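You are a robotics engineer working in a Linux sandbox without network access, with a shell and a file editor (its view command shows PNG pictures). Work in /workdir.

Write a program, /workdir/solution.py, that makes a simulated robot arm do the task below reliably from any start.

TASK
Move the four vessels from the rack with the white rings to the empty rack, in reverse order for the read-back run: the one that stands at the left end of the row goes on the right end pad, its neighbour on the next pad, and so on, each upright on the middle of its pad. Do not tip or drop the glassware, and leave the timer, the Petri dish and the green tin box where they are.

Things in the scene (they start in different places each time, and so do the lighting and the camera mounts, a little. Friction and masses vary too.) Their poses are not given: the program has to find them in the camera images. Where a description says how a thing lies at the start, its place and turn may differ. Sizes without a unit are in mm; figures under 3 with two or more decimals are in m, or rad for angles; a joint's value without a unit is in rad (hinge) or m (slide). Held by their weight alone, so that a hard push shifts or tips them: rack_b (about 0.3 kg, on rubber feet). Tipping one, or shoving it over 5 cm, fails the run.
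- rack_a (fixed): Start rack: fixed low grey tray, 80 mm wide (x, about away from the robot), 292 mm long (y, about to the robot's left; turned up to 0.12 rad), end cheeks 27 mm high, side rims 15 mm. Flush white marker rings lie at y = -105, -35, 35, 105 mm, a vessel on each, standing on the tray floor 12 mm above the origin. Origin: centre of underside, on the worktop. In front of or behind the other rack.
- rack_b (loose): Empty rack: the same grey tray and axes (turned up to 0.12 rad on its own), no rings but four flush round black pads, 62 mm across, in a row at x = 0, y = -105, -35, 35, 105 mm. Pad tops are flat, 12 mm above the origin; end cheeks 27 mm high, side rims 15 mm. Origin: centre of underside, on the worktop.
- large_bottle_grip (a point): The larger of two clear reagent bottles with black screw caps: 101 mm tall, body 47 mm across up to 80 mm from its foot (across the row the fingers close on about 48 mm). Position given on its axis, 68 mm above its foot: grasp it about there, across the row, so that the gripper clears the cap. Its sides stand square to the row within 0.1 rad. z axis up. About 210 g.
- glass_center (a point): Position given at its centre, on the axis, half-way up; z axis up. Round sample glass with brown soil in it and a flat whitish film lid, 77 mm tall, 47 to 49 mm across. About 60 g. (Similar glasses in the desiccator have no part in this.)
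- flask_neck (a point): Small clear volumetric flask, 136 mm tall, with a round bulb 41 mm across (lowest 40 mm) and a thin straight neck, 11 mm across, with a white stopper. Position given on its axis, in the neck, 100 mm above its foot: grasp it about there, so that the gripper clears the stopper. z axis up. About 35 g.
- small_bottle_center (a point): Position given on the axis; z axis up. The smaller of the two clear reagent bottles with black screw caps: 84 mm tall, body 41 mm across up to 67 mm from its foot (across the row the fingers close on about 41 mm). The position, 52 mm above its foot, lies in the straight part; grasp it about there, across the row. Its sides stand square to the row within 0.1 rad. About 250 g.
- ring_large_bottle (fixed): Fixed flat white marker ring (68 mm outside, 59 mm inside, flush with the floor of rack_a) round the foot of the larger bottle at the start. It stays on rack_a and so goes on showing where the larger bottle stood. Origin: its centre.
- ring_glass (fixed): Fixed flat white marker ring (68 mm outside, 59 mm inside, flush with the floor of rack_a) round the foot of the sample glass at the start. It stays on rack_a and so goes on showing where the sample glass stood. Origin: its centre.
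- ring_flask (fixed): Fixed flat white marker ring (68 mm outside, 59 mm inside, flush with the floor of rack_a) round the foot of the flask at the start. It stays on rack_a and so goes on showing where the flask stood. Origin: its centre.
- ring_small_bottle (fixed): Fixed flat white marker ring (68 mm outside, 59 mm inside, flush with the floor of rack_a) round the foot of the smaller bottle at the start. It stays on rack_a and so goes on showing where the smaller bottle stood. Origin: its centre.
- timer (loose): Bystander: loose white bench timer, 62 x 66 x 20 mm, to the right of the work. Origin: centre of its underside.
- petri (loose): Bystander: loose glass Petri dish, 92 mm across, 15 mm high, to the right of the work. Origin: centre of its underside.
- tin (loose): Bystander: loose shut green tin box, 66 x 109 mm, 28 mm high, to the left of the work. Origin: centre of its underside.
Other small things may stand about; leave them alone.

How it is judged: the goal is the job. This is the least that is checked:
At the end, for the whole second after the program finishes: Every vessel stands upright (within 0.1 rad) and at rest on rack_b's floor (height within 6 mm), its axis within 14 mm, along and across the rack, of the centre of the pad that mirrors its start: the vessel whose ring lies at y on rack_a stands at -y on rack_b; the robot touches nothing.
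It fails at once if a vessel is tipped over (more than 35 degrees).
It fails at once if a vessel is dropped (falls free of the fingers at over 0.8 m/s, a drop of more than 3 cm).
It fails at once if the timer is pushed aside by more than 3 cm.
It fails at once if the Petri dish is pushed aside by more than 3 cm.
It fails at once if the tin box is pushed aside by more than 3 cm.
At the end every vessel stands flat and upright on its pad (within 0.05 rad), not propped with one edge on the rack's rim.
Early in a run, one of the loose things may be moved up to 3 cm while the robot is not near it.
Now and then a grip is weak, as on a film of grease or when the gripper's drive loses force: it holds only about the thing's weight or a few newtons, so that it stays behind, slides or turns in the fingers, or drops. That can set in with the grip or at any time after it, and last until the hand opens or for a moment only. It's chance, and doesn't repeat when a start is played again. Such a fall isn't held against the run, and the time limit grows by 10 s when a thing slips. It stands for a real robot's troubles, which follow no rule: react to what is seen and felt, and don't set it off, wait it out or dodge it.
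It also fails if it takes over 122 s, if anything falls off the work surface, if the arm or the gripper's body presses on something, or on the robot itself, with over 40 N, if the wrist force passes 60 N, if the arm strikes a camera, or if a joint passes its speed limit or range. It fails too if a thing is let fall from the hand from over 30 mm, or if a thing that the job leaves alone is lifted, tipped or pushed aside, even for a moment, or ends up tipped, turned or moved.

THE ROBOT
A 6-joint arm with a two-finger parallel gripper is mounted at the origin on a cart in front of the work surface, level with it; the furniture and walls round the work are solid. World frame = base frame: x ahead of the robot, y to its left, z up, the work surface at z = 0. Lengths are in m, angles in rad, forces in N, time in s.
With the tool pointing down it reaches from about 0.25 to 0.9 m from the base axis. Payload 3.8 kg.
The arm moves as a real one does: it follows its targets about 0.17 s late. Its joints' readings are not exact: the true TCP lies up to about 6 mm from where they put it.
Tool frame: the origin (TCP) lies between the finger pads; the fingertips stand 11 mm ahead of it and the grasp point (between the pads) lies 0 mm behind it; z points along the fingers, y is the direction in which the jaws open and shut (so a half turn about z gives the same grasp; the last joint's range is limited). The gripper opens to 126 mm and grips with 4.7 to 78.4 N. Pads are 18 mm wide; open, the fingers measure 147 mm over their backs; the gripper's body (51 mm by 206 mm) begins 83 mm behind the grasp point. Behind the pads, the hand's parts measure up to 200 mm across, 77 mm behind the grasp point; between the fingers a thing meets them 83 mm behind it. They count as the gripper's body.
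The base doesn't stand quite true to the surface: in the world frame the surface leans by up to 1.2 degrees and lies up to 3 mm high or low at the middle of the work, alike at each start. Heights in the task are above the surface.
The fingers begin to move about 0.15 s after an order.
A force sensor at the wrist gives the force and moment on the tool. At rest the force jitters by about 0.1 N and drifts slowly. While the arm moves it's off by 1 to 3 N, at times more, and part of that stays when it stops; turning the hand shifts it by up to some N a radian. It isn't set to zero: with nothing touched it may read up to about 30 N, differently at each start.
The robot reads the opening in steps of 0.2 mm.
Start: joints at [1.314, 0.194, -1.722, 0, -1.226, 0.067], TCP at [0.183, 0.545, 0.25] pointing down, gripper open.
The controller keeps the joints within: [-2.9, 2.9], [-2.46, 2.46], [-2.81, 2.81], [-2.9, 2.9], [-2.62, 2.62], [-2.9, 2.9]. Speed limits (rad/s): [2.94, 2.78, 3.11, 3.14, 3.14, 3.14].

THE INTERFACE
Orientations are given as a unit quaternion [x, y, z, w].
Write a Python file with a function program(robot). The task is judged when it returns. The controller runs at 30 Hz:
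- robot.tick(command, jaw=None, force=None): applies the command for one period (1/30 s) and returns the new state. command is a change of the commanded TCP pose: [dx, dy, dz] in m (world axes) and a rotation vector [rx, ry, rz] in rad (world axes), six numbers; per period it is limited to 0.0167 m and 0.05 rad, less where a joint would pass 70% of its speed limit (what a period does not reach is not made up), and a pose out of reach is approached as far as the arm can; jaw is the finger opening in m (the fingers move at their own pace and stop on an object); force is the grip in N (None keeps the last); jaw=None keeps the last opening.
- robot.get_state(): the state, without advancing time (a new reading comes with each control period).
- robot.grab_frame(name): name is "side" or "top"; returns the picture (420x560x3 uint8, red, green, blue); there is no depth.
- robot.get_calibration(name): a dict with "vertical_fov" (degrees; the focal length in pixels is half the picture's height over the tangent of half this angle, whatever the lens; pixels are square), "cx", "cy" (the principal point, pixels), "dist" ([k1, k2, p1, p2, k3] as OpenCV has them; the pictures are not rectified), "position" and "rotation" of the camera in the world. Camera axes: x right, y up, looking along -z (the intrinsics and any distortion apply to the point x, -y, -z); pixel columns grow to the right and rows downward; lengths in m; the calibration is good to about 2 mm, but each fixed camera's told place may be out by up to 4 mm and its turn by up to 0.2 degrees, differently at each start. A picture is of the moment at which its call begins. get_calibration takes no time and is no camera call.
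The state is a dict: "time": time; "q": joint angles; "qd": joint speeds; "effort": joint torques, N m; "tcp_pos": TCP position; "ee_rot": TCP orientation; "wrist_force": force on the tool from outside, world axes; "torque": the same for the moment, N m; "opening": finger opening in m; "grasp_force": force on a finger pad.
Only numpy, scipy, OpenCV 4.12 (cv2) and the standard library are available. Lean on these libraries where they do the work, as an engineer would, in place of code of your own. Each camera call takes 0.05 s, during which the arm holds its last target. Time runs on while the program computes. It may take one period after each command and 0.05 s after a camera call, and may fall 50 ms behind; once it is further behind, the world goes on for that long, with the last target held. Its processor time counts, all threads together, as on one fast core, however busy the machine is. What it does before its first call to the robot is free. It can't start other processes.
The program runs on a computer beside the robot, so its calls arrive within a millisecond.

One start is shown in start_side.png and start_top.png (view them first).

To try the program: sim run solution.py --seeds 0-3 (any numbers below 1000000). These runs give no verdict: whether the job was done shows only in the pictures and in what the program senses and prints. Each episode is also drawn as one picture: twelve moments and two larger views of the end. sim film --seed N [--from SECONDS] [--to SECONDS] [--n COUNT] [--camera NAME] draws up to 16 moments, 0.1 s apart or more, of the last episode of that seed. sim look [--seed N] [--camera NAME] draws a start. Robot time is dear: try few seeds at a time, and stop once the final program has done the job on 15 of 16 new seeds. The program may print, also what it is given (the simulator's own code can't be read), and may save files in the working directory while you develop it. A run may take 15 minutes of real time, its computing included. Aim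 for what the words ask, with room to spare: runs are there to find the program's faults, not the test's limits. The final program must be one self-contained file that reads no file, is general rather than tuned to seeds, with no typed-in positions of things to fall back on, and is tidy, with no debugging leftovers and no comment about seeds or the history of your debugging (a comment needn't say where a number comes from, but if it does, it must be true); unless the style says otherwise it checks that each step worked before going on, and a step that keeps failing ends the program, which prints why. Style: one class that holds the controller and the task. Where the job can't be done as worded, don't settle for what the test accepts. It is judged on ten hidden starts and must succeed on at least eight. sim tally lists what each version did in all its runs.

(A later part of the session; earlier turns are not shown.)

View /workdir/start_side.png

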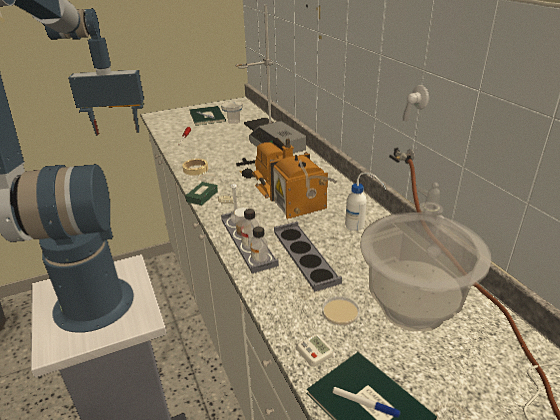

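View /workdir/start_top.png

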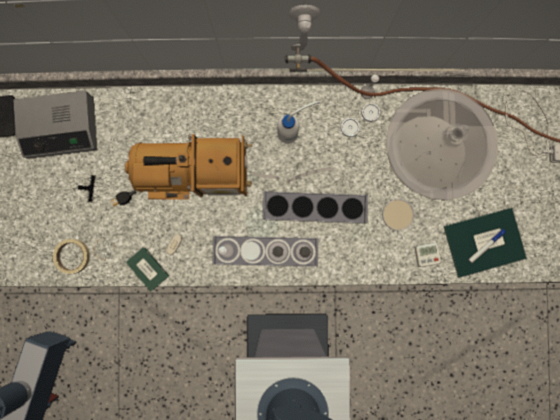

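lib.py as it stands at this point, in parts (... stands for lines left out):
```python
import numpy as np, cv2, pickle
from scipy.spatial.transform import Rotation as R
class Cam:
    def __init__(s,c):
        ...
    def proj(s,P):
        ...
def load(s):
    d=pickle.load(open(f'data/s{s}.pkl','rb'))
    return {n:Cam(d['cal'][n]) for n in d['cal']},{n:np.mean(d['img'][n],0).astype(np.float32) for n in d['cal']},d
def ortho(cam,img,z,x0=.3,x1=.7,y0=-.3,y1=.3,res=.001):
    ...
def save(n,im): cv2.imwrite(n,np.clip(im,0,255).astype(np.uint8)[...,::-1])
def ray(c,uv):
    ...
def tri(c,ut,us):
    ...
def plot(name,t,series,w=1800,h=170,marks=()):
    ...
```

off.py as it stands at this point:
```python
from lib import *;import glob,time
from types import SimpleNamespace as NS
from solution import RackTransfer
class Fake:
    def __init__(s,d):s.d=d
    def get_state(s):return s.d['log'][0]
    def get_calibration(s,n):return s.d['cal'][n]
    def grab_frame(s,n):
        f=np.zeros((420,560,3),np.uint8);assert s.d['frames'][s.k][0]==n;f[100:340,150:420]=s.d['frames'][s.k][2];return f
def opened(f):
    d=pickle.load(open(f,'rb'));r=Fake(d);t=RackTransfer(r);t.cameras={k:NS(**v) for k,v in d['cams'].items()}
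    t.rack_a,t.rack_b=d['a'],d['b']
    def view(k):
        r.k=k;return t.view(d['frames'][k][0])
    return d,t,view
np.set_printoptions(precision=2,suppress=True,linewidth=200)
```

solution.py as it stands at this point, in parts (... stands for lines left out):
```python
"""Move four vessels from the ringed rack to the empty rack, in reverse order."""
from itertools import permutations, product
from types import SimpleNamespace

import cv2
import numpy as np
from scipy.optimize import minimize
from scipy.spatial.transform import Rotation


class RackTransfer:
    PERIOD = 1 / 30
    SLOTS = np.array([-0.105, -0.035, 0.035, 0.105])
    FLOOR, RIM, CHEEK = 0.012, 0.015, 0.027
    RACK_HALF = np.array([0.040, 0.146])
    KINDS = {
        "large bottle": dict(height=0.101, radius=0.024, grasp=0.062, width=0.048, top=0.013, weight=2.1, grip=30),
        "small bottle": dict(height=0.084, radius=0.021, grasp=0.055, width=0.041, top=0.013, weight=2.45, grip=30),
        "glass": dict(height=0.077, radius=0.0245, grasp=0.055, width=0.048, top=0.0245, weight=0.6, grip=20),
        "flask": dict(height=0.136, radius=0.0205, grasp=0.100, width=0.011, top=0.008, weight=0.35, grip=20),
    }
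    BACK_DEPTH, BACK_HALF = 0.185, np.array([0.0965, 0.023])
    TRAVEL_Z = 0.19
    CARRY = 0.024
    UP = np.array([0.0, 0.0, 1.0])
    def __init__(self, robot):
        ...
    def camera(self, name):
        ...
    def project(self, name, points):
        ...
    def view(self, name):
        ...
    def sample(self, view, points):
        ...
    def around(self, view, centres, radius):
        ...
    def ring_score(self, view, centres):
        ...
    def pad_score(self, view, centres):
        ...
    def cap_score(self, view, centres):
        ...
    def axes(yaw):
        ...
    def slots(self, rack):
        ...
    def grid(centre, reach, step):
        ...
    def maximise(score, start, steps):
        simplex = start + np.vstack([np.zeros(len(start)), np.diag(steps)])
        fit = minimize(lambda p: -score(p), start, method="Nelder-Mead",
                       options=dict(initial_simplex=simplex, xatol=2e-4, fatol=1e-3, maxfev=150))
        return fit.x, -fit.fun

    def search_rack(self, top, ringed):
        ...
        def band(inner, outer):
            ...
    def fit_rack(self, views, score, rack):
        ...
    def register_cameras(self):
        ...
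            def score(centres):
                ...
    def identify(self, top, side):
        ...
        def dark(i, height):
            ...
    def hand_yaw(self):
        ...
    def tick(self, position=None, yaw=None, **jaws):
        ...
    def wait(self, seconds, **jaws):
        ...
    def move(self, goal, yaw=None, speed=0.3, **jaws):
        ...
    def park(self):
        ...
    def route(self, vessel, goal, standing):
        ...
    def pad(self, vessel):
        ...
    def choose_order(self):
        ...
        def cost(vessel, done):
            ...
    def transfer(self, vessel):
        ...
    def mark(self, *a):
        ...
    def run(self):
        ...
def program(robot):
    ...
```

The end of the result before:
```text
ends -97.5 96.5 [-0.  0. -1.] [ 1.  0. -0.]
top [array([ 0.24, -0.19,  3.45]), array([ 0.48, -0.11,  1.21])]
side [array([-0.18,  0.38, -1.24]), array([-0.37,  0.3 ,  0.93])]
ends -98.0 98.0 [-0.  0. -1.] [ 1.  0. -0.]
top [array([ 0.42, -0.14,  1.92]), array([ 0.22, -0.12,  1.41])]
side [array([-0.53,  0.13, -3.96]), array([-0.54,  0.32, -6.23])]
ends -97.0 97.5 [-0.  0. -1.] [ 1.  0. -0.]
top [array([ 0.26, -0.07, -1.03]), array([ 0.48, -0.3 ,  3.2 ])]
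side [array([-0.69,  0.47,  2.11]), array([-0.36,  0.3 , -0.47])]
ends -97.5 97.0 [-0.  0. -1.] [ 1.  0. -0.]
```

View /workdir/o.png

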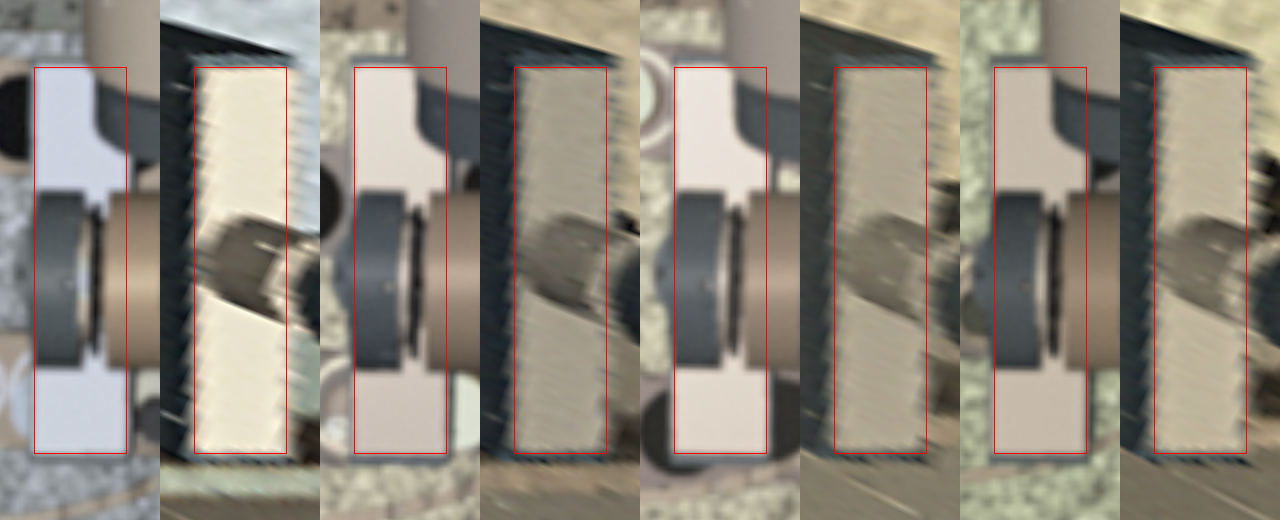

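```bash
cd /workdir; cat > t5.py <<'E'
from off import *
for f in sorted(glob.glob('data/g_*')):
    d,t,view=opened(f);L=d['log'];gf=np.array([s['grasp_force'] for s in L]);F=np.array([s['wrist_force'] for s in L]);op=np.array([s['opening'] for s in L])
    for k in np.nonzero((gf[1:]>8)&(gf[:-1]<=8))[0]:
        print(op[k+9].round(4),(F[k-7:k+4,0]-F[k-20:k-10,0].mean()).round(1),gf[k-5:k+2].round(1))
    print([((d['frames'][m[2]-1][1]['tcp_pos']-m[3])[:2]*1000).round(1) for m in d['marks'] if m[0]=='placed'])
    rel=np.nonzero((gf[1:]<=8)&(gf[:-1]>8))[0];print([((L[k]['tcp_pos']-m[3])[:2]*1000).round(1) for k,m in zip(rel,[m for m in d['marks'] if m[0]=='placed'])])
E
python3 t5.py
```

```text
0.0476 [ 0.   0.1  0.1 -0.   0.1  0.6  0.2  0.3 -0.4 -0.2 -0.2] [ 0.   0.   0.1  0.2  0.2  0.2 29.5]
0.0409 [ 0.   0.2 -0.2  0.   2.  -0.3  0.2  0.2 -0.3 -0.2 -0.3] [ 0.   0.   0.7  0.1  0.2  0.2 29.6]
0.0468 [-0.1  0.1  0.  -0.   0.1 -0.3 -0.1 -0.2 -1.  -0.1 -0.1] [ 0.   0.   0.   0.   0.   0.  20.7]
0.0468 [ 0.1 -0.2 -0.1 -0.1 -0.1 -0.  -0.1 -0.  -0.1  0.  -0.1] [ 0.   0.   0.   0.   0.   0.  20.7]
0.0098 [-0.1  0.   0.   0.  -0.1  0.1  0.1  0.2 -0.   0.3  0.1] [ 0.   0.   0.   0.   0.   0.  18.6]
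0.0096 [ 0.1 -0.1  0.1 -0.1 -0.2  0.   0.1  0.1  0.3  0.5  0.3] [ 0.   0.   0.   0.   0.   0.  10.4]
[array([13.9, -0.7]), array([12.3, -0.7]), array([  0.6, -16.5]), array([16.7,  0.8]), array([  0.3, -13.4]), array([22.6,  0.7])]
[array([0.3, 0.8]), array([0.3, 0.7]), array([0.4, 0.7]), array([0.4, 0.6]), array([0.2, 0.6]), array([0.7, 0.8])]
0.0478 [-0.1 -0.1  0.4 -0.2  0.7  0.2  0.3  0.2 -0.5 -0.5 -0.4] [ 0.   0.2  0.1  0.2  0.2  0.2 29.4]
0.0468 [-0.2 -0.1 -0.  -0.1  0.2 -0.3 -0.2 -0.3 -1.1 -0.2 -0.1] [ 0.   0.   0.   0.   0.   0.  20.4]
0.0468 [-0.1 -0.1 -0.1  0.1 -0.1  0.  -0.  -0.1 -0.1  0.  -0. ] [ 0.   0.   0.   0.   0.   0.  20.5]
0.0102 [ 0.1 -0.   0.1  0.1  0.1 -0.   0.1  0.   0.   0.1 -0. ] [ 0.   0.   0.   0.   0.   0.  20.1]
0.0098 [ 0.1  0.1  0.1  0.4 -0.1 -0.1  0.2  0.1  0.4  0.1  0. ] [ 0.   0.   0.   0.   0.   0.  20.1]
0.0405 [-0.2 -0.1 -0.1 -0.1  0.7  0.1  0.4  0.2  0.1 -0.2 -0.3] [ 0.   0.1  0.2  0.2  0.2  0.2 30. ]
[array([18.7,  1.4]), array([ 0.7, 16.2]), array([15.7,  1. ]), array([  0.4, -23.1]), array([22. ,  0.8]), array([25.8,  2.2])]
[array([0.4, 0.6]), array([0.4, 0.6]), array([0.4, 0.7]), array([0.6, 0.8]), array([0.6, 0.9]), array([0.3, 0.6])]
0.0472 [ 0.  -0.   0.1  0.1  0.7 -0.3  0.3  0.1 -0.1 -0.2 -0.2] [ 0.   0.   0.3  0.1  0.1  0.1 29.9]
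0.0407 [-0.  -0.1  0.  -0.1  0.8 -0.   0.5  0.1 -0.1  0.1 -0. ] [ 0.   0.   0.3  0.1  0.2  0.1 29.6]
0.0468 [ 0.  -0.1 -0.1 -0.1 -0.1  0.3 -0.1  0.2 -0.7 -0.2 -0.2] [ 0.   0.   0.1  0.1  0.   0.  20.3]
0.0467 [ 0.2 -0.   0.1  0.1  0.1  0.1  0.1  0.3 -1.   0.2  0.1] [ 0.   0.   0.   0.   0.   0.  19.6]
0.0098 [ 0.1  0.2  0.1 -0.1  0.1  0.1 -0.   0.  -0.8  0.1  0. ] [ 0.   0.   0.   0.   0.   0.  20.9]
0.0096 [ 0.2  0.2  0.2  0.5  0.1  0.3 -0.1  0.1  0.3  0.5  0.2] [ 0.   0.   0.   0.   0.   0.  11.2]
[array([-17.9,  -3.5]), array([-24.3,  -0.4]), array([ -0. , -12.2]), array([-22. ,   0.3]), array([ 0.2, 12.5]), array([-14. ,   1.1])]
[array([0.6, 0.6]), array([2.3, 0.8]), array([0.4, 0.6]), array([0.5, 1.3]), array([0.9, 0.8]), array([0.6, 0.5])]
```

```bash
cd /workdir; cp solution.py v1.py; sed -i 's/from solution import/from v1 import/' off.py; cat > solution.py <<'E'
"""Move four vessels from the ringed rack to the empty rack, in reverse order.

Both cameras are first registered on the hand, so that what they show is in the arm's own
coordinates. Each vessel is then carried just above the rims, round its neighbours, so that one
which slips lands on its foot, still between the fingers. The side camera watches it on the way;
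if the grip fails, the vessel is stood on the nearest flat spot, found again and gripped afresh.

A rack's pose is (x, y, yaw). A vessel's place is the centre of its foot. Units: m, rad, N, s.
"""
from itertools import product
from types import SimpleNamespace

import cv2
import numpy as np
from scipy.optimize import minimize
from scipy.spatial.transform import Rotation


class RackTransfer:
    """The arm's controller, the perception and the task."""

    PERIOD = 1 / 30
    UP = np.array([0.0, 0.0, 1.0])
    CIRCLE = np.array([[np.cos(a), np.sin(a), 0.0] for a in np.arange(24) * np.pi / 12])

    # Racks.
    SLOTS = np.array([-0.105, -0.035, 0.035, 0.105])
    RACK_HALF = np.array([0.040, 0.146])
    FLOOR, CHEEK = 0.012, 0.027

    # Vessels; heights are above the foot. The "head" is the cap, lid or stopper: head_z is the
    # height of its outline as seen from above, edge_z that of its lower edge as seen from the side.
    KINDS = {
        "large bottle": dict(height=0.120, radius=0.024, width=0.048, grasp=0.064, grip=16, dark=True,
                             head_radius=0.013, head_z=0.112, edge_z=0.092),
        "small bottle": dict(height=0.103, radius=0.021, width=0.041, grasp=0.055, grip=16, dark=True,
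                             head_radius=0.013, head_z=0.094, edge_z=0.075),
        "glass": dict(height=0.077, radius=0.0245, width=0.048, grasp=0.055, grip=10, dark=False,
                      head_radius=0.0245, head_z=0.075, edge_z=0.057),
        "flask": dict(height=0.136, radius=0.0205, width=0.011, grasp=0.100, grip=10, dark=False,
                      head_radius=0.008, head_z=0.132, edge_z=0.125),
    }
    HIGHEST_BODY_GRASP = 0.065

    # Hand. Its white back face is the mark on which the cameras are registered.
    BACK_CENTRE = np.array([0.0, 0.004, -0.185])    # tool frame, from where the jaws meet
    BACK_HALF = np.array([0.023, 0.0973])
    BODY_HALF = np.array([0.103, 0.0255])
    BODY_SETBACK = 0.077
    FINGER_THICKNESS, FINGER_HALF_WIDTH = 0.012, 0.010

    TRAVEL_Z = 0.19          # the fingertips clear every vessel
    PARK_X = 0.27            # the arm hides neither rack
    CARRY_HEIGHT = 0.024     # foot above the worktop
    CARRY_SPEED = 0.07
    BUMP_FORCE = 6.0
    SLIDE_LIMIT = 0.0045
    TOLERANCE = 0.007
    TRIES = 5

    def __init__(self, robot):
        self.robot = robot
        self.state = robot.get_state()
        self.target = np.array(self.state["tcp_pos"], float)
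        self.target_rot = Rotation.from_quat(self.state["ee_rot"])
        jaw_axis = self.target_rot.as_matrix()[:, 1]
        self.yaw = np.arctan2(jaw_axis[1], jaw_axis[0])
        self.cameras = {name: self.camera(name) for name in ("top", "side")}
        self.normal, self.level = self.UP.copy(), 0.0    # the worktop: normal @ point = level
        self.rack_a = self.rack_b = self.first_top = self.hold = None
        self.vessels = []

    def say(self, text):
        print(f"[{self.state['time']:5.1f} s] {text}")

    # ------------------------------------------------------------------ geometry

    @staticmethod
    def axes(yaw):
        """Rows: the directions across and along a row that is turned by yaw."""
        return np.array([[np.cos(yaw), np.sin(yaw), 0.0], [-np.sin(yaw), np.cos(yaw), 0.0]])

    @staticmethod
    def grid(centre, reach, step):
        """A level square of points."""
        k = np.arange(-reach, reach + step / 2, step)
        return centre + np.stack(np.broadcast_arrays(k[:, None], k[None, :], 0.0), -1)

    def above_worktop(self, points, height):
        xy = points[..., :2]
        return np.concatenate([xy, (self.level + height - xy @ self.normal[:2])[..., None]], -1)

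    def slots(self, rack):
        return self.above_worktop(rack[:2] + self.SLOTS[:, None] * self.axes(rack[2])[1, :2], self.FLOOR)

    def pad(self, vessel):
        return self.slots(self.rack_b)[-1 - vessel.ring]

    def in_rack_frame(self, rack, points):
        return (points[..., :2] - rack[:2]) @ self.axes(rack[2])[:, :2].T

    @staticmethod
    def box_distance(offsets, half):
        return np.linalg.norm(np.maximum(np.abs(offsets) - half, 0), axis=-1)

    # ------------------------------------------------------------------ pictures

    def camera(self, name):
        cal = self.robot.get_calibration(name)
        return SimpleNamespace(
            focal=210 / np.tan(np.radians(cal["vertical_fov"]) / 2),
            centre=np.array([cal["cx"], cal["cy"]]),
            dist=np.array(cal["dist"], float),
            position=np.array(cal["position"], float),
            axes=Rotation.from_quat(cal["rotation"]).as_matrix() * [1, -1, -1])

    def project(self, name, points):
        """Pixels of world points; much faster than cv2.projectPoints, which also makes Jacobians."""
        cam = self.cameras[name]
        local = (points - cam.position) @ cam.axes
        x, y = local[..., 0] / local[..., 2], local[..., 1] / local[..., 2]
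        k1, k2, p1, p2, k3 = cam.dist
        r2 = x * x + y * y
        radial = 1 + r2 * (k1 + r2 * (k2 + r2 * k3))
        u = x * radial + 2 * p1 * x * y + p2 * (r2 + 2 * x * x)
        v = y * radial + 2 * p2 * x * y + p1 * (r2 + 2 * y * y)
        return np.stack([u, v], -1) * cam.focal + cam.centre

    def view(self, name):
        """A picture on a log scale, so that contrasts do not depend on the lighting."""
        rgb = self.robot.grab_frame(name).astype(np.float32) + 12
        return SimpleNamespace(name=name, colour=cv2.log(rgb), grey=cv2.log(cv2.cvtColor(rgb, cv2.COLOR_RGB2GRAY)))

    def sample(self, view, points, colour=False):
        image = view.colour if colour else view.grey
        pixels = self.project(view.name, points).astype(np.float32)
        values = cv2.remap(image, pixels.reshape(-1, pixels.shape[-2], 2), None, cv2.INTER_LINEAR,
                           borderMode=cv2.BORDER_REPLICATE)
        return values.reshape(pixels.shape[:-1] + image.shape[2:])

    def around(self, view, centres, radius, colour=False):
        return self.sample(view, centres[..., None, :] + radius * self.CIRCLE, colour)

    def contrast(self, view, centres, bright_radius, dark_radius, scale):
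        """How much brighter one circle is than another all the way round, from -1 to 1."""
        step = self.around(view, centres, bright_radius) - self.around(view, centres, dark_radius)
        return np.tanh(step / scale).mean(-1)

    def ring_score(self, view, centres):
        beside = np.maximum(self.around(view, centres, 0.027), self.around(view, centres, 0.0365))
        return np.tanh((self.around(view, centres, 0.0318) - beside) / 0.2).mean(-1)

    def pad_score(self, views, centres):
        return np.mean([self.contrast(view, centres, 0.034, 0.028, 0.8) for view in views], 0)

    def cap_score(self, top, centres):
        return self.contrast(top, centres, 0.016, 0.010, 0.5)

    def vessel_score(self, top, vessel, feet):
        """How well the top picture shows the vessel standing upright at each of the places."""
        heads = feet + vessel.head_z * self.normal

        def unlike_head(radius):
            difference = np.linalg.norm(self.around(top, heads, radius, True) - vessel.colour, axis=-1)
            return np.tanh(difference / (0.5 if vessel.dark else 0.2)).mean(-1)

        radius = vessel.head_radius
        score = unlike_head(radius + 0.0035) - (unlike_head(radius - 0.0035) + unlike_head(0.3 * radius)) / 2
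        if vessel.dark:
            return (score + self.cap_score(top, heads)) / 2
        if vessel.name != "flask":
            return score
        bulbs = feet + vessel.radius * self.normal
        if vessel.foot @ self.normal - self.level > self.FLOOR / 2:
            return (score + self.contrast(top, bulbs, 0.016, 0.024, 0.2)) / 2

        # On the worktop the bulb is no brighter than its ground, but it hides the speckles.
        def changed(radius):
            change = self.around(top, bulbs, radius, True) - self.around(self.first_top, bulbs, radius, True)
            return np.tanh(np.linalg.norm(change, axis=-1) / 0.15).mean(-1)

        return (score + (changed(0.008) + changed(0.016)) / 2 - changed(0.025)) / 2

    def head_edges(self, side, vessel, foot, heights):
        """Strength of an edge like the lower one of the vessel's head, at heights 1 mm apart."""
        sight = foot - self.cameras["side"].position
        sideways = np.cross(sight, self.UP) / np.linalg.norm(sight[:2])
        half = round(400 * vessel.head_radius)
        rows = heights[0] + 0.001 * np.arange(-6, len(heights) + 6)
        columns = 0.001 * np.arange(-half - 4, half + 5)
        patch = self.sample(side, foot + rows[:, None, None] * self.UP + columns[:, None] * sideways)
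        patch = cv2.blur(patch, (2 * half + 1, 5))[:, half:-half]
        step = (patch[9:-3] - patch[3:-9]) * (-1 if vessel.dark else 1)
        return step.max(1)

    @staticmethod
    def maximise(score, start, steps):
        simplex = start + np.vstack([np.zeros(len(start)), np.diag(steps)])
        fit = minimize(lambda p: -score(p), start, method="Nelder-Mead",
                       options=dict(initial_simplex=simplex, xatol=2e-4, fatol=1e-3, maxfev=150))
        return fit.x, -fit.fun

    def best_near(self, score, centre, reach):
        """The best-scoring point of a level square, coarse to fine, and its score."""
        for span, step in ((reach, 0.002), (0.002, 0.0005)):
            points = self.grid(centre, span, step).reshape(-1, 3)
            scores = score(points)
            centre = points[scores.argmax()]
        return centre, scores.max()

    # ------------------------------------------------------------------ finding things

    def register_cameras(self):
        """Show the hand to both cameras and shift each so that it agrees with the arm."""
        self.move(self.cameras["top"].position * [1, 1, 0] + [0.05, -0.06, self.TRAVEL_Z], 0.0, speed=0.4)
        self.settle()
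        hand = Rotation.from_quat(self.state["ee_rot"]).as_matrix()
        centre = self.state["tcp_pos"] + hand @ self.BACK_CENTRE
        width, length = self.BACK_HALF
        outline, outward = [], []
        for sign, t in product((-1, 1), np.linspace(-1, 1, 9)):    # the wrist hides the middle
            outline += [[0.8 * width * t, sign * length]]
            outline += [[sign * width, end * length * (0.8 + 0.14 * t)] for end in (-1, 1)]
            outward += [[0, sign], [sign, 0], [sign, 0]]
        outline, outward = outline @ hand[:, :2].T, 0.0015 * (outward @ hand[:, :2].T)

        for name, cam in self.cameras.items():
            view = self.view(name)

            def score(centres):
                edge = centres[:, None] + outline
                return np.tanh((self.sample(view, edge - outward) - self.sample(view, edge + outward)) / 0.5).mean(-1)

            seen, quality = self.best_near(score, centre, 0.028)
            if quality < 0.2:
                raise RuntimeError(f"the {name} camera does not show the hand")
            sight = (centre - cam.position) / np.linalg.norm(centre - cam.position)
            cam.position -= seen - centre - sight * ((seen - centre) @ sight)

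    def search_rack(self, top, ringed):
        """Rough pose of the best row of four rings, or of four pads, ahead of the robot."""
        step = 0.0025
        points = self.grid(np.array([0.55, 0.0, self.FLOOR]), 0.36, step)
        plan = self.sample(top, points)
        radii = np.linalg.norm(self.grid(np.zeros(3), 0.04, step), axis=-1)

        def band(inner, outer):
            mask = (radii >= inner) & (radii <= outer)
            return mask / mask.sum()

        if ringed:
            lines = np.minimum(cv2.morphologyEx(plan, cv2.MORPH_TOPHAT, np.ones((5, 5))), 0.3)
            marks = cv2.filter2D(lines, -1, band(0.030, 0.0335) - (band(0.036, 0.040) + band(0.0245, 0.0275)) / 2)
        else:
            marks = cv2.filter2D(plan, -1, band(0.033, 0.038) - band(0, 0.029))
        found = []
        for yaw in np.linspace(-0.18, 0.18, 13):
            shifts = -self.SLOTS[:, None] * self.axes(yaw)[1] / step
            four = [cv2.warpAffine(marks, np.array([[1, 0, dy], [0, 1, dx]]), marks.shape) for dx, dy, _ in shifts]
            total = np.mean(four, 0) + np.min(four, 0)
            found.append((total.max(), *points.reshape(-1, 3)[total.argmax(), :2], yaw))
        return np.array(max(found)[1:])

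    def fit_racks(self, top, side):
        """Refine both racks; the pads, seen by both cameras, also give the worktop's height."""
        fit, pads = self.maximise(lambda p: self.pad_score([top, side], self.slots(p) + p[3] * self.UP).mean(),
                                  np.r_[self.rack_b, 0.0], [0.002, 0.002, 0.015, 0.004])
        self.rack_b, self.level = fit[:3], self.level + fit[3]
        self.rack_a, rings = self.maximise(lambda p: self.ring_score(top, self.slots(p)).mean(),
                                           self.rack_a, [0.002, 0.002, 0.015])
        if pads < 0.3 or rings < 0.15:
            raise RuntimeError(f"the racks cannot be made out (pads {pads:.2f}, rings {rings:.2f})")

    def identify(self, top, side):
        """Which vessel stands on which ring."""
        rings = self.slots(self.rack_a)
        large, small, glass, flask = kinds = [SimpleNamespace(name=name, tries=0, **kind)
                                              for name, kind in self.KINDS.items()]
        caps = [self.best_near(lambda p: self.cap_score(top, p), ring + small.head_z * self.UP, 0.01)[1]
                for ring in rings]
        *others, first, second = np.argsort(caps)
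        if caps[first] < 0.3:
            raise RuntimeError("two capped bottles are not seen on the rings")

        def lid_brightness(i):
            return np.mean([self.around(top, rings[i] + glass.head_z * self.UP, r) for r in (0.008, 0.014, 0.02)])

        def cap_edge(bottle, i):
            return self.head_edges(side, bottle, rings[i], bottle.edge_z + 0.001 * np.arange(-6, 9)).max()

        flask.ring, glass.ring = sorted(others, key=lid_brightness)
        large.ring, small.ring = max((first, second), (second, first),
                                     key=lambda pair: cap_edge(large, pair[0]) + cap_edge(small, pair[1]))
        self.vessels = sorted(kinds, key=lambda vessel: vessel.ring)

    def find_scene(self, top, side):
        """Racks, vessels and the worktop's plane, from pictures of the untouched start."""
        self.first_top = top
        self.rack_a, self.rack_b = self.search_rack(top, True), self.search_rack(top, False)
        self.fit_racks(top, side)
        self.identify(top, side)
        rings = self.slots(self.rack_a)
        leans = [(self.best_near(lambda p: self.cap_score(top, p), rings[v.ring] + v.head_z * self.UP, 0.006)[0]
                  - rings[v.ring]) / v.head_z for v in self.vessels if v.dark]
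        middle = self.slots(self.rack_b).mean(0) - self.FLOOR * self.UP
        self.normal[:2] = np.clip(np.mean(leans, 0)[:2], -0.021, 0.021)    # the bottles lean with the worktop
        self.level = middle @ self.normal
        self.fit_racks(top, side)
        for vessel, foot in zip(self.vessels, self.slots(self.rack_a)):
            vessel.foot, vessel.yaw, vessel.seen_in = foot, self.rack_a[2], top
            head = foot + vessel.head_z * self.normal
            vessel.colour = np.median(self.around(top, head, vessel.head_radius / 2, True), 0)
        named = {vessel.name: vessel for vessel in self.vessels}
        named["flask"].colour = named["glass"].colour    # the lid is as white as the stopper, and larger
        self.say("from right to left: " + ", ".join(named))

    def follow_rack(self, views):
        """Update the pose of the loose rack; True if it has moved."""
        def score(pose):
            return self.pad_score(views, self.slots(pose)).mean()

        shifts = self.grid(np.zeros(3), 0.036, 0.004).reshape(-1, 3)
        scores = self.pad_score(views, self.slots(self.rack_b) + shifts[:, None]).mean(-1)
        pose, quality = self.maximise(score, self.rack_b + shifts[scores.argmax()], [0.002, 0.002, 0.03])
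        if quality < score(self.rack_b) + 0.06:
            return False
        self.say(f"the rack with the pads has moved {1000 * np.linalg.norm((pose - self.rack_b)[:2]):.0f} mm")
        self.rack_b = pose
        return True

    def survey(self):
        """Draw the arm out of the way, and find again whatever has been handled or has moved."""
        self.move(np.r_[self.target[:2], self.TRAVEL_Z], speed=0.25)
        self.move(np.r_[self.PARK_X, self.target[1:]], speed=0.45)
        self.settle()
        top = self.view("top")
        self.follow_rack([top, self.view("side")])
        for vessel in self.vessels:
            if vessel.seen_in is not None:
                patch = self.grid(vessel.foot + vessel.head_z * self.normal, vessel.head_radius, 0.002)
                if np.abs(self.sample(top, patch) - self.sample(vessel.seen_in, patch)).mean() < 0.04:
                    continue
            foot, quality = self.best_near(
                lambda p: self.vessel_score(top, vessel, p) - 5 * np.linalg.norm(p - vessel.foot, axis=-1),
                vessel.foot, 0.04)
            if quality < (0.15 if vessel.name == "flask" else 0.27):
                raise RuntimeError(f"the {vessel.name} is not seen standing where it was left")
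            vessel.foot, vessel.seen_in = foot, top

    # ------------------------------------------------------------------ motion

    def tick(self, position=None, yaw=None, **jaws):
        """One control period towards a position, the tool pointing down, the jaws along yaw."""
        shift = np.zeros(3) if position is None else position - self.target
        shift *= min(1.0, 0.016 / max(np.linalg.norm(shift), 1e-9))
        self.yaw = self.yaw if yaw is None else yaw
        rot = Rotation.from_euler("xz", [np.pi, self.yaw + np.pi / 2])
        turn = (rot * self.target_rot.inv()).as_rotvec()
        self.target, self.target_rot = self.target + shift, rot
        self.state = self.robot.tick(np.r_[shift, turn], **jaws)

    def wait(self, seconds, **jaws):
        """Hold still; returns the mean wrist force."""
        forces = []
        for _ in range(round(seconds / self.PERIOD)):
            self.tick(**jaws)
            forces.append(self.state["wrist_force"])
        return np.mean(forces, 0)

    def settle(self):
        """Let the arm come to rest, and reckon later moves from where it really is."""
        self.wait(0.5)
        self.target = np.array(self.state["tcp_pos"], float)

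    def move(self, goal, yaw=None, speed=0.3, unloaded=None, **jaws):
        """A smooth straight move. Given the unloaded wrist force, it stops at a bump and returns False."""
        start, start_yaw = self.target, self.yaw
        turn = 0.0 if yaw is None else yaw - start_yaw
        seconds = max(1.5 * np.linalg.norm(goal - start) / speed, 1.5 * abs(turn), 0.4)
        for u in np.linspace(0, 1, int(seconds / self.PERIOD) + 1)[1:]:
            u = u * u * (3 - 2 * u)
            self.tick(start + u * (goal - start), start_yaw + u * turn, **jaws)
            if unloaded is not None and self.bumped(unloaded):
                self.tick(self.state["tcp_pos"] - 0.003 * (goal - start) / np.linalg.norm(goal - start))
                return False
        return True

    def bumped(self, unloaded):
        return np.linalg.norm(self.state["wrist_force"] - unloaded) > self.BUMP_FORCE

    def ease_jaws(self, opening):
        """Move the fingers slowly, so that they do not knock what stands between them."""
        start = self.state["opening"]
        for jaw in np.linspace(start, opening, int(abs(opening - start) / 0.002) + 2):
            self.tick(jaw=jaw)

    # ------------------------------------------------------------------ planning

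    @staticmethod
    def open_width(vessel):
        return max(vessel.width + 0.026, 0.045)

    def neighbours(self, vessel, points):
        """Each other vessel, with its offsets from the points in the hand's level axes."""
        return [(other, (other.foot - points) @ self.axes(self.yaw).T) for other in self.vessels if other is not vessel]

    def gap(self, vessel, other, offsets, opening):
        """Room between another vessel and the held one with the fingers beside it."""
        fingers = self.box_distance(offsets, [opening / 2 + self.FINGER_THICKNESS, self.FINGER_HALF_WIDTH])
        return np.minimum(fingers, np.linalg.norm(offsets, axis=-1) - vessel.radius) - other.radius

    def cheek_gap(self, vessel, points):
        ends = [np.abs(self.in_rack_frame(rack, points)) - [0, self.RACK_HALF[1] - 0.003]
                for rack in (self.rack_a, self.rack_b)]
        return self.box_distance(np.array(ends), [self.RACK_HALF[0], 0.003]).min(0) - vessel.radius

    def lowest_tcp(self, vessel, points):
        """The least TCP height at the points that keeps the hand's body above the other vessels."""
        return np.max([np.where(self.box_distance(offsets, self.BODY_HALF) < other.head_radius + 0.008,
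                                other.foot[2] + other.height + 0.005 - self.BODY_SETBACK, -np.inf)
                       for other, offsets in self.neighbours(vessel, points)], 0)

    def route(self, vessel):
        """Corners of the foot's way to above its pad: out of one row, along the lane, into the other."""
        start, goal = self.held_foot(), self.pad(vessel)
        toward_b = np.sign(self.rack_b[0] - self.rack_a[0])
        out_of, into = toward_b * self.axes(self.yaw)[0], toward_b * self.axes(self.rack_b[2])[0]
        lanes = np.arange(0.035, 0.096, 0.012)
        over_b = abs(self.in_rack_frame(self.rack_b, start)[0]) < self.RACK_HALF[0]
        options = []
        for out, back in product([0.0, *(-lanes if over_b else lanes)], [*lanes, 0.0] if over_b else lanes):
            corners = np.array([start, start + out * out_of, goal - back * into, goal])
            path = np.concatenate([np.linspace(a, b, 30) for a, b in zip(corners, corners[1:])])
            height = max(self.CARRY_HEIGHT, (self.lowest_tcp(vessel, path) - self.hold.grasp
                                             - self.above_worktop(path, 0.0)[:, 2]).max())
            if self.cheek_gap(vessel, path).min() < 0.007:
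                height = max(height, self.CHEEK + 0.009)
            squeeze = 0.0
            for other, offsets in self.neighbours(vessel, path):
                gap = self.gap(vessel, other, offsets, vessel.width).min()
                squeeze = max(squeeze, 0.018 - gap)
                if gap < 0.008:
                    height = max(height, self.FLOOR + other.height + 0.01)
            steps = np.linalg.norm(np.diff(path, axis=0), axis=1)
            over_rim = ~np.any(self.footing(vessel, path[1:]), 0)
            cost = 20 * height + 10 * squeeze + steps @ (1 + over_rim)
            options.append((cost, self.above_worktop(corners, height)))
        return min(options, key=lambda option: option[0])[1]

    def footing(self, vessel, points):
        """Two masks: where the vessel would stand flat in a tray, and where on the worktop."""
        local = np.array([self.in_rack_frame(rack, points) for rack in (self.rack_a, self.rack_b)])
        in_tray = (np.abs(local) < self.RACK_HALF - vessel.radius - 0.007).all(-1).any(0)
        off_racks = (self.box_distance(local, self.RACK_HALF) > vessel.radius + 0.004).all(0)
        between = local[0, ..., 0] * local[1, ..., 0] < 0
        return in_tray, off_racks & between

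    def refuge(self, vessel):
        """The nearest flat spot, by preference across the row: that way the pads keep it upright."""
        here, goal = self.held_foot(), self.pad(vessel)
        spots = np.vstack([self.grid(here, 0.08, 0.004).reshape(-1, 3), vessel.foot, goal])
        in_tray, on_worktop = self.footing(vessel, spots)
        spots = self.above_worktop(spots, self.FLOOR * in_tray)
        ways = here + np.linspace(0.2, 1, 5)[:, None, None] * (spots - here)
        faults = 10.0 * ~(in_tray | on_worktop) + (self.cheek_gap(vessel, ways) < 0).any(0)
        faults += self.lowest_tcp(vessel, spots) > spots[:, 2] + max(vessel.grasp, self.HIGHEST_BODY_GRASP)
        for other, offsets in self.neighbours(vessel, ways):
            faults += 3 * (self.gap(vessel, other, offsets, vessel.width) < 0.004).any(0)
            faults += self.gap(vessel, other, offsets[-1], self.open_width(vessel)) < 0.004
        distance = np.abs((spots - here) @ self.axes(self.yaw).T) @ [1, 3]
        distance[-1] -= 0.012    # the pad is worth a few millimetres more
        return spots[(faults + distance).argmin()]

    # ------------------------------------------------------------------ handling

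    def held_foot(self):
        return self.target - self.hold.grasp * self.UP

    def edges_in_hand(self, vessel, heights):
        foot = self.state["tcp_pos"] - self.hold.grasp * self.UP
        return self.head_edges(self.view("side"), vessel, foot, heights)

    def grip_feels_firm(self, vessel):
        return (self.state["grasp_force"] > 0.75 * vessel.grip
                and abs(self.state["opening"] - self.hold.opening) < 0.002)

    def grip_looks_firm(self, vessel):
        """Whether the vessel's head is still where it was in the hand when the fingers closed."""
        slides = 0.001 * np.arange(-30, 9)
        edges = self.edges_in_hand(vessel, self.hold.edge_z + slides)
        in_place = edges[np.abs(slides) < self.SLIDE_LIMIT].max()
        return in_place > 0.35 * self.hold.edge_strength and in_place > 0.9 * edges.max()

    def pick(self, vessel):
        """Grip the vessel and lift it clear of the rims; False if it is left standing."""
        self.move(np.r_[vessel.foot[:2], self.TRAVEL_Z], vessel.yaw, speed=0.4,
                  jaw=self.open_width(vessel), force=vessel.grip)
        needed = self.lowest_tcp(vessel, vessel.foot) - vessel.foot[2]
        self.hold = SimpleNamespace(grasp=max(vessel.grasp, min(needed, self.HIGHEST_BODY_GRASP)))
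        for _ in range(3):
            if not self.move(vessel.foot + self.hold.grasp * self.UP, speed=0.14, unloaded=self.wait(0.15)):
                self.say(f"the hand met something on its way down to the {vessel.name}")
                return False
            self.wait(0.15)
            self.ease_jaws(vessel.width - 0.005)
            self.wait(0.4, jaw=0.0)
            self.hold.opening = self.state["opening"]
            if abs(self.hold.opening - vessel.width) > 0.008:
                self.say(f"the fingers missed the {vessel.name}")
                self.release(vessel)
                return False
            heights = vessel.edge_z + 0.001 * np.arange(-10, 11)
            edges = self.edges_in_hand(vessel, heights)
            self.hold.edge_z, self.hold.edge_strength = heights[edges.argmax()], edges.max()
            if self.grip_feels_firm(vessel):
                self.move(self.above_worktop(vessel.foot, self.CARRY_HEIGHT + self.hold.grasp), speed=0.04)
                self.wait(0.3)
                if self.grip_feels_firm(vessel) and self.grip_looks_firm(vessel):
                    return True
                self.lower(vessel.foot)
            self.say(f"weak grip on the {vessel.name}: gripping again")
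            self.release(vessel)
        return False

    def follow(self, vessel, corners, yaw):
        """Take the foot through the corners, watching the grip.

        If the grip fails or the vessel bumps, the hand returns to where all was last well,
        which rights a vessel that has been dragged, and the result is False.
        """
        corners = np.vstack([self.target, corners + self.hold.grasp * self.UP])
        arc = np.r_[0, np.cumsum(np.linalg.norm(np.diff(corners, axis=0), axis=1) + 1e-6)]
        start_yaw, unloaded = self.yaw, self.wait(0.1)
        last_well, done, clock = self.target, 0.0, self.state["time"]
        while done < arc[-1] + 0.2 * self.CARRY_SPEED:    # the arm follows its targets late
            for _ in range(3):
                done += self.CARRY_SPEED * min(self.state["time"] - clock, 0.1)
                clock = self.state["time"]
                self.tick(np.array([np.interp(done, arc, c) for c in corners.T]),
                          np.interp(done, arc[[0, -1]], [start_yaw, yaw]))
                fault = "bump" if self.bumped(unloaded) else None if self.grip_feels_firm(vessel) else "weak grip"
                if fault:
                    break
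            position = np.array(self.state["tcp_pos"], float)
            if fault or not self.grip_looks_firm(vessel):
                self.say(f"{fault or 'slip'} while carrying the {vessel.name}")
                for _ in range(8):
                    self.tick(last_well if self.state["opening"] > vessel.width / 2 else self.state["tcp_pos"])
                return False
            last_well = position
        return True

    def carry(self, vessel):
        """Bring the held vessel above its pad, looking at the loose rack before going in."""
        self.follow_rack([self.view("top"), self.view("side")])
        for _ in range(3):
            corners = self.route(vessel)
            if not self.follow(vessel, corners[:-1], self.rack_b[2]):
                return False
            if not self.follow_rack([self.view("top"), self.view("side")]):
                return self.follow(vessel, corners[-1:], self.rack_b[2])
        return False

    def lower(self, spot):
        """Go down until the foot touches; a vessel that slides in the fingers gives no signal."""
        unloaded = self.wait(0.15)
        while (height := self.held_foot()[2] - spot[2]) > -0.008:
            self.tick(self.target - (0.025 if height > 0.004 else 0.007) * self.PERIOD * self.UP)
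            if self.state["wrist_force"][2] - unloaded[2] > 3.5:
                self.tick(np.r_[self.target[:2], self.state["tcp_pos"][2] + 0.0003])
                break
        self.wait(0.15)

    def release(self, vessel):
        self.ease_jaws(self.open_width(vessel))
        self.wait(0.3)

    def transfer(self, vessel):
        """One try at taking a vessel to its pad. It ends with the vessel stood down and let go."""
        lifted = self.pick(vessel)
        if lifted:
            if self.carry(vessel):
                spot = self.pad(vessel)
                self.lower(spot)
            elif self.state["opening"] > vessel.width / 2:
                spot = self.refuge(vessel)
                self.move(np.r_[spot[:2], self.target[2]], speed=0.08, unloaded=self.wait(0.1))
                self.lower(spot)
            else:
                spot = self.above_worktop(self.target, self.FLOOR * self.footing(vessel, self.target)[0])
            self.release(vessel)
            vessel.foot, vessel.yaw, vessel.seen_in = spot, self.yaw, None

    # ------------------------------------------------------------------ the task

    def offset(self, vessel):
        return np.linalg.norm((vessel.foot - self.pad(vessel))[:2])

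    def run(self):
        start = self.view("top"), self.view("side")
        self.register_cameras()
        self.find_scene(*start)
        self.survey()
        # Working from right to left leaves one side of the lane free and the side camera's view clear.
        while waiting := [vessel for vessel in self.vessels if self.offset(vessel) > self.TOLERANCE]:
            vessel = waiting[0]
            if vessel.tries == self.TRIES:
                raise RuntimeError(f"the {vessel.name} is not on its pad after {self.TRIES} tries")
            vessel.tries += 1
            self.transfer(vessel)
            self.survey()
        self.say("done; distances from the pads' centres: "
                 + ", ".join(f"{vessel.name} {1000 * self.offset(vessel):.1f} mm" for vessel in self.vessels))


def program(robot):
    task = RackTransfer(robot)
    try:
        task.run()
    except RuntimeError as failure:
        task.say(f"stopped: {failure}")
E
sed -i 's/from v1 import/from solution import/' off.py
cat > t6.py <<'E'
from off import *
for s in range(16):
    d=pickle.load(open(f'data/s{s}.pkl','rb'));r=NS(get_state=lambda:d['st'],get_calibration=lambda n:d['cal'][n],grab_frame=lambda n:d['img'][n][0]);t=RackTransfer(r)
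    t0=time.time();side=t.view('side');t.find_scene(t.view('top'),side);t1=time.time()-t0
    b=[v for v in t.vessels if v.dark];e=[[t.head_edges(side,k,v.foot,k.edge_z+.001*np.arange(-6,9)).max() for k in b] for v in b]
    hs=[]
    for v in t.vessels:
        t.hold=NS(grasp=v.grasp);t.yaw=v.yaw;t.target=v.foot+[0,0,v.grasp+.012];t0=time.time();c=t.route(v);t2=time.time()-t0
        hs.append(((c[0]@t.normal-t.level)*1000,np.linalg.norm(np.diff(c,axis=0),axis=1).sum()*1000));v.foot=t.pad(v)
    print('   ',s,t.normal[:2]*1000,'%.1f'%(t.above_worktop(np.array([.53,0,0]),0)[2]*1000),np.ravel(e),np.round(hs).ravel(),'%.2f %.3f'%(t1,t2))
for f in sorted(glob.glob('data/g_*')):
    d,t,view=opened(f);t.find_scene(view(4),view(5));named={v.name:v for v in t.vessels}
    for m in d['marks']:
        v=named[m[1]];st=d['frames'][m[2]][1];g={'large bottle':.062}.get(v.name,v.grasp);foot=st['tcp_pos']-[0,0,g]
        if m[0]=='gripped':
            h=v.edge_z+.001*np.arange(-10,11);e=t.head_edges(view(m[2]),v,foot,h);z0,e0=h[e.argmax()],e.max();res=[]
        elif m[0]!='placed':
            sl=.001*np.arange(-30,9);e=t.head_edges(view(m[2]),v,foot,z0+sl);ip=e[abs(sl)<.0045].max();res.append((ip/e0,e[abs(sl)>.008].max()/ip,sl[e.argmax()]*1000))
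        else:
            res=np.array(res);views=[view(m[2]+1),view(m[2])];sc=lambda p:t.pad_score(views,t.slots(p)).mean()
            p,q=t.maximise(sc,t.rack_b,[.002,.002,.03])
            print(v.name,'dz %.0f e0 %.2f'%((z0-v.edge_z)*1000,e0),res.min(0),res.max(0),'rack %.2f gain %.3f'%(q,q-sc(t.rack_b)),(p-t.rack_b)*1000,t.follow_rack(views))
E
python3 t6.py
```

```text
[  0.0 s] from right to left: flask, glass, small bottle, large bottle
    0 [12.02 -6.7 ] -2.7 [1.43 0.17 0.03 1.64] [ 24. 173.  24. 191.  24. 375.  24. 515.] 0.45 0.052
[  0.0 s] from right to left: glass, large bottle, small bottle, flask
    1 [ 17.33 -14.68] -6.2 [1.32 0.04 0.45 1.49] [ 36. 492.  36. 352.  24. 177.  24. 138.] 0.36 0.040
[  0.0 s] from right to left: flask, large bottle, small bottle, glass
    2 [ 17.33 -12.44] 4.3 [1.42 0.18 0.06 1.02] [ 24. 247.  24. 129.  24. 192.  36. 337.] 0.35 0.040
[  0.0 s] from right to left: large bottle, small bottle, glass, flask
    3 [17.33 -7.98] -0.9 [ 1.75  0.08 -0.01  1.67] [ 24. 355.  24. 180.  24. 189.  24. 362.] 0.34 0.039
[  0.0 s] from right to left: flask, large bottle, small bottle, glass
    4 [21.   -4.46] -5.1 [0.87 0.1  0.1  0.87] [ 24. 280.  24. 163.  24. 224.  24. 415.] 0.35 0.038
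[  0.0 s] from right to left: flask, small bottle, glass, large bottle
    5 [ 9.78 -7.12] 1.7 [ 1.59 -0.02  0.08  1.78] [ 24. 457.  24. 318.  24. 185.  24. 216.] 0.35 0.041
[  0.0 s] from right to left: large bottle, glass, small bottle, flask
    6 [15.1  -5.32] 6.1 [1.54 0.21 0.03 1.36] [ 24. 339.  24. 219.  24. 236.  24. 330.] 0.35 0.040
[  0.0 s] from right to left: glass, small bottle, large bottle, flask
    7 [17.33 -5.32] 1.9 [ 1.02 -0.02  0.08  0.85] [ 36. 441.  36. 302.  24. 151.  24. 157.] 0.35 0.041
[  0.0 s] from right to left: large bottle, glass, flask, small bottle
    8 [ 21.   -16.91] 2.2 [ 0.77  0.22 -0.    0.89] [ 24. 161.  24. 154.  24. 293.  36. 447.] 0.36 0.039
[  0.0 s] from right to left: large bottle, flask, small bottle, glass
    9 [ 11.59 -12.44] 0.1 [0.94 0.21 0.02 0.92] [ 24. 365.  24. 184.  24. 162.  24. 339.] 0.37 0.041
[  0.0 s] from right to left: small bottle, glass, large bottle, flask
    10 [14.68 -2.23] 3.0 [0.38 0.01 0.08 0.49] [ 24. 376.  24. 254.  24. 221.  24. 297.] 0.34 0.039
[  0.0 s] from right to left: small bottle, large bottle, flask, glass
    11 [19.99 -7.98] 6.9 [0.71 0.1  0.09 0.7 ] [ 24. 267.  24. 120.  24. 181.  36. 357.] 0.35 0.039
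[  0.0 s] from right to left: large bottle, glass, flask, small bottle
    12 [ 16.48 -12.44] -1.3 [ 1.66  0.09 -0.07  1.88] [ 24. 480.  24. 344.  24. 212.  24. 222.] 0.35 0.030
[  0.0 s] from right to left: large bottle, glass, flask, small bottle
    13 [-0.43 -4.46] -2.2 [ 1.68  0.65 -0.01  1.44] [ 24. 468.  24. 332.  24. 210.  24. 229.] 0.26 0.036
[  0.0 s] from right to left: large bottle, flask, glass, small bottle
    14 [ 21.   -16.91] -5.9 [1.61 0.07 0.13 1.5 ] [ 24. 413.  24. 218.  24. 161.  24. 244.] 0.26 0.030
[  0.0 s] from right to left: flask, large bottle, small bottle, glass
    15 [ 16.91 -11.16] -2.6 [1.75 0.12 0.83 0.91] [ 24. 197.  24. 209.  24. 312.  24. 508.] 0.27 0.037
[  0.1 s] from right to left: flask, small bottle, glass, large bottle
large bottle dz -1 e0 1.48 [ 1.02  0.04 -1.  ] [1.29 0.11 1.  ] rack 0.60 gain 0.003 [-0.25  0.23 -4.81] False
small bottle dz -3 e0 1.41 [0.92 0.04 0.  ] [1.41 0.18 2.  ] rack 0.50 gain 0.003 [-0.32 -0.06 -7.39] False
glass dz -1 e0 0.67 [0.95 0.04 0.  ] [1.09 0.08 1.  ] rack 0.52 gain 0.001 [-0.38  0.08 -3.19] False
glass dz -2 e0 0.64 [1.   0.06 1.  ] [1.14 1.24 7.  ] rack 0.44 gain 0.010 [-0.89 -0.32 -8.1 ] False
flask dz -6 e0 1.03 [1.   0.07 0.  ] [1.23 0.16 2.  ] rack 0.44 gain 0.003 [-0.36 -0.18 -2.36] False
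flask dz -4 e0 1.23 [ 0.73  0.06 -1.  ] [1.03 0.31 1.  ] rack 0.43 gain 0.006 [-0.6  -0.25 -5.24] False
Traceback (most recent call last):
  File "/workdir/t6.py", line 12, in <module>
    d,t,view=opened(f);t.find_scene(view(4),view(5));named={v.name:v for v in t.vessels}
                       ~~~~~~~~~~~~^^^^^^^^^^^^^^^^^
  File "/workdir/solution.py", line 300, in find_scene
    self.fit_racks(top, side)
    ~~~~~~~~~~~~~~^^^^^^^^^^^
  File "/workdir/solution.py", line 272, in fit_racks
    raise RuntimeError(f"the racks cannot be made out (pads {pads:.2f}, rings {rings:.2f})")
RuntimeError: the racks cannot be made out (pads 0.11, rings 0.57)
```

```bash
cd /workdir; python3 - <<'E'
s=open('solution.py').read()
a=s.index('    def route(self');b=s.index('    def footing')
s=s[:a]+'''    def route(self, vessel):
        """The foot's way to above its pad, in two parts: out of its row and along the lane; into the rack."""
        start, goal = self.held_foot(), self.pad(vessel)
        toward_b = np.sign(self.rack_b[0] - self.rack_a[0])
        out_of, into = toward_b * self.axes(self.yaw)[0], toward_b * self.axes(self.rack_b[2])[0]
        lanes = np.arange(0.035, 0.096, 0.012)
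        over_b = abs(self.in_rack_frame(self.rack_b, start)[0]) < self.RACK_HALF[0]
        options = []
        for out, back in product([0.0, *(-lanes if over_b else lanes)], [*lanes, 0.0] if over_b else lanes):
            corners = [start, start + out * out_of, goal - back * into, goal]
            legs = [np.linspace(a, b, int(np.linalg.norm(b - a) / 0.004) + 2) for a, b in zip(corners, corners[1:])]
            path = self.above_worktop(np.concatenate(legs), 0.0)
            arc = np.r_[0, np.cumsum(np.linalg.norm(np.diff(path, axis=0), axis=1))]
            height = np.where(self.cheek_gap(vessel, path) < 0.007, self.CHEEK + 0.009, self.CARRY_HEIGHT)
            height = np.maximum(height, self.lowest_tcp(vessel, path) - self.hold.grasp - path[:, 2])
            squeeze = 0.0
            for other, offsets in self.neighbours(vessel, path):
                gap = self.gap(vessel, other, offsets, vessel.width)
                squeeze = max(squeeze, 0.018 - gap.min())
                height = np.maximum(height, (gap < 0.008) * (self.FLOOR + other.height + 0.01))
            height = (height - np.maximum(np.abs(arc[:, None] - arc) - 0.008, 0)).max(1)    # ramps up and down
            over_rim = ~np.any(self.footing(vessel, path), 0)
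            cost = 10 * height.max() + 10 * squeeze + np.diff(arc) @ (1 + over_rim[1:])
            options.append((cost, np.split(path + height[:, None] * self.UP, [-len(legs[-1])])))
        return min(options, key=lambda option: option[0])[1]

'''+s[b:]
s=s.replace('''            corners = self.route(vessel)
            if not self.follow(vessel, corners[:-1], self.rack_b[2]):''','''            approach, entry = self.route(vessel)
            if not self.follow(vessel, approach, self.rack_b[2]):''').replace("corners[-1:], self.rack_b","entry, self.rack_b")
a=s.index('    def follow(self');b=s.index('    def carry')
s=s[:a]+s[a:b].replace('the corners','the path').replace('through the path','along the path').replace('corners','path')+s[b:]
open('solution.py','w').write(s)
s=open('off.py').read().replace("np.zeros((420,560,3),np.uint8)","np.full((420,560,3),150,np.uint8)");open('off.py','w').write(s)
s=open('t6.py').read().replace("c=t.route(v);","c=np.vstack(t.route(v));").replace("(c[0]@t.normal-t.level)","(c@t.normal-t.level).max()");open('t6.py','w').write(s)
E
python3 t6.py | grep -v "from right"
```

```text
    0 [12.02 -6.7 ] -2.7 [1.43 0.17 0.03 1.64] [ 24. 172.  24. 193.  24. 375.  24. 515.] 0.43 0.067
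    1 [ 17.33 -14.68] -6.2 [1.32 0.04 0.45 1.49] [ 36. 512.  36. 362.  24. 177.  24. 138.] 0.43 0.057
    2 [ 17.33 -12.44] 4.3 [1.42 0.18 0.06 1.02] [ 24. 247.  24. 129.  24. 192.  36. 347.] 0.42 0.062
    3 [17.33 -7.98] -0.9 [ 1.75  0.08 -0.01  1.67] [ 24. 355.  24. 178.  24. 184.  24. 362.] 0.42 0.061
    4 [21.   -4.46] -5.1 [0.87 0.1  0.1  0.87] [ 24. 280.  24. 162.  24. 224.  24. 415.] 0.42 0.064
    5 [ 9.78 -7.12] 1.7 [ 1.59 -0.02  0.08  1.78] [ 24. 457.  24. 318.  24. 185.  24. 216.] 0.42 0.057
    6 [15.1  -5.32] 6.1 [1.54 0.21 0.03 1.36] [ 24. 339.  24. 219.  24. 236.  24. 335.] 0.42 0.037
    7 [17.33 -5.32] 1.9 [ 1.02 -0.02  0.08  0.85] [ 36. 451.  36. 312.  24. 151.  24. 157.] 0.26 0.037
    8 [ 21.   -16.91] 2.2 [ 0.77  0.22 -0.    0.89] [ 24. 161.  24. 154.  36. 318.  36. 456.] 0.28 0.040
    9 [ 11.59 -12.44] 0.1 [0.94 0.21 0.02 0.92] [ 24. 365.  24. 184.  24. 162.  24. 339.] 0.26 0.039
    10 [14.68 -2.23] 3.0 [0.38 0.01 0.08 0.49] [ 24. 399.  24. 251.  24. 221.  24. 288.] 0.26 0.040
    11 [19.99 -7.98] 6.9 [0.71 0.1  0.09 0.7 ] [ 24. 267.  24. 120.  24. 181.  36. 345.] 0.28 0.040
    12 [ 16.48 -12.44] -1.3 [ 1.66  0.09 -0.07  1.88] [ 24. 480.  24. 344.  24. 209.  24. 222.] 0.27 0.035
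    13 [-0.43 -4.46] -2.2 [ 1.68  0.65 -0.01  1.44] [ 24. 468.  24. 332.  24. 205.  24. 229.] 0.23 0.032
    14 [ 21.   -16.91] -5.9 [1.61 0.07 0.13 1.5 ] [ 24. 413.  24. 218.  24. 160.  24. 244.] 0.24 0.034
    15 [ 16.91 -11.16] -2.6 [1.75 0.12 0.83 0.91] [ 24. 197.  24. 209.  24. 369.  24. 508.] 0.26 0.040
large bottle dz -1 e0 1.48 [ 1.02  0.04 -1.  ] [1.29 0.11 1.  ] rack 0.60 gain 0.003 [-0.25  0.23 -4.81] False
small bottle dz -3 e0 1.41 [0.92 0.04 0.  ] [1.41 0.18 2.  ] rack 0.50 gain 0.003 [-0.32 -0.06 -7.39] False
glass dz -1 e0 0.67 [0.95 0.04 0.  ] [1.09 0.08 1.  ] rack 0.52 gain 0.001 [-0.38  0.08 -3.19] False
glass dz -2 e0 0.64 [1.   0.06 1.  ] [1.14 1.24 7.  ] rack 0.44 gain 0.010 [-0.89 -0.32 -8.1 ] False
flask dz -6 e0 1.03 [1.   0.07 0.  ] [1.23 0.16 2.  ] rack 0.44 gain 0.003 [-0.36 -0.18 -2.36] False
flask dz -4 e0 1.23 [ 0.73  0.06 -1.  ] [1.03 0.31 1.  ] rack 0.43 gain 0.006 [-0.6  -0.25 -5.24] False
large bottle dz -4 e0 1.54 [ 0.81  0.03 -1.  ] [1.1 0.2 1. ] rack 0.67 gain 0.001 [-0.34 -0.11  2.1 ] False
glass dz 1 e0 0.48 [1.   0.07 0.  ] [1.11 0.14 1.  ] rack 0.67 gain 0.001 [-0.19 -0.23  3.51] False
glass dz -1 e0 0.50 [0.97 0.08 1.  ] [1.13 0.13 2.  ] rack 0.52 gain 0.011 [-0.82 -0.38  0.35] False
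flask dz -4 e0 1.02 [ 0.91  0.08 -1.  ] [1.01 0.16 1.  ] rack 0.52 gain 0.011 [-0.94 -0.3  -0.46] False
flask dz -4 e0 1.02 [0.86 0.06 0.  ] [1.02 0.2  2.  ] rack 0.49 gain 0.010 [-0.87 -0.25  0.85] False
small bottle dz -2 e0 1.58 [ 0.86  0.03 -1.  ] [1.1  0.19 1.  ] rack 0.40 gain 0.016 [-1.06 -0.36 -0.99] False
large bottle dz -3 e0 0.62 [ 0.9   0.04 -2.  ] [1.53 0.32 0.  ] rack 0.49 gain 0.000 [0. 0. 0.] False
small bottle dz -6 e0 0.42 [1.   0.02 0.  ] [1.95 0.2  1.  ] rack 0.46 gain 0.000 [-0.   -0.   -0.09] False
glass dz -3 e0 0.33 [ 0.96  0.02 -1.  ] [1.13 0.08 1.  ] rack 0.46 gain 0.000 [-0.   -0.   -0.11] False
glass dz -1 e0 0.36 [0.98 0.04 0.  ] [1.21 0.11 1.  ] rack 0.38 gain 0.000 [-0.12 -0.16  1.26] False
flask dz -4 e0 0.67 [0.77 0.05 0.  ] [0.97 0.17 1.  ] rack 0.38 gain 0.000 [-0.11 -0.05 -0.05] False
flask dz -4 e0 0.73 [0.9  0.09 0.  ] [1.24 0.23 1.  ] rack 0.34 gain 0.000 [0. 0. 0.] False
```

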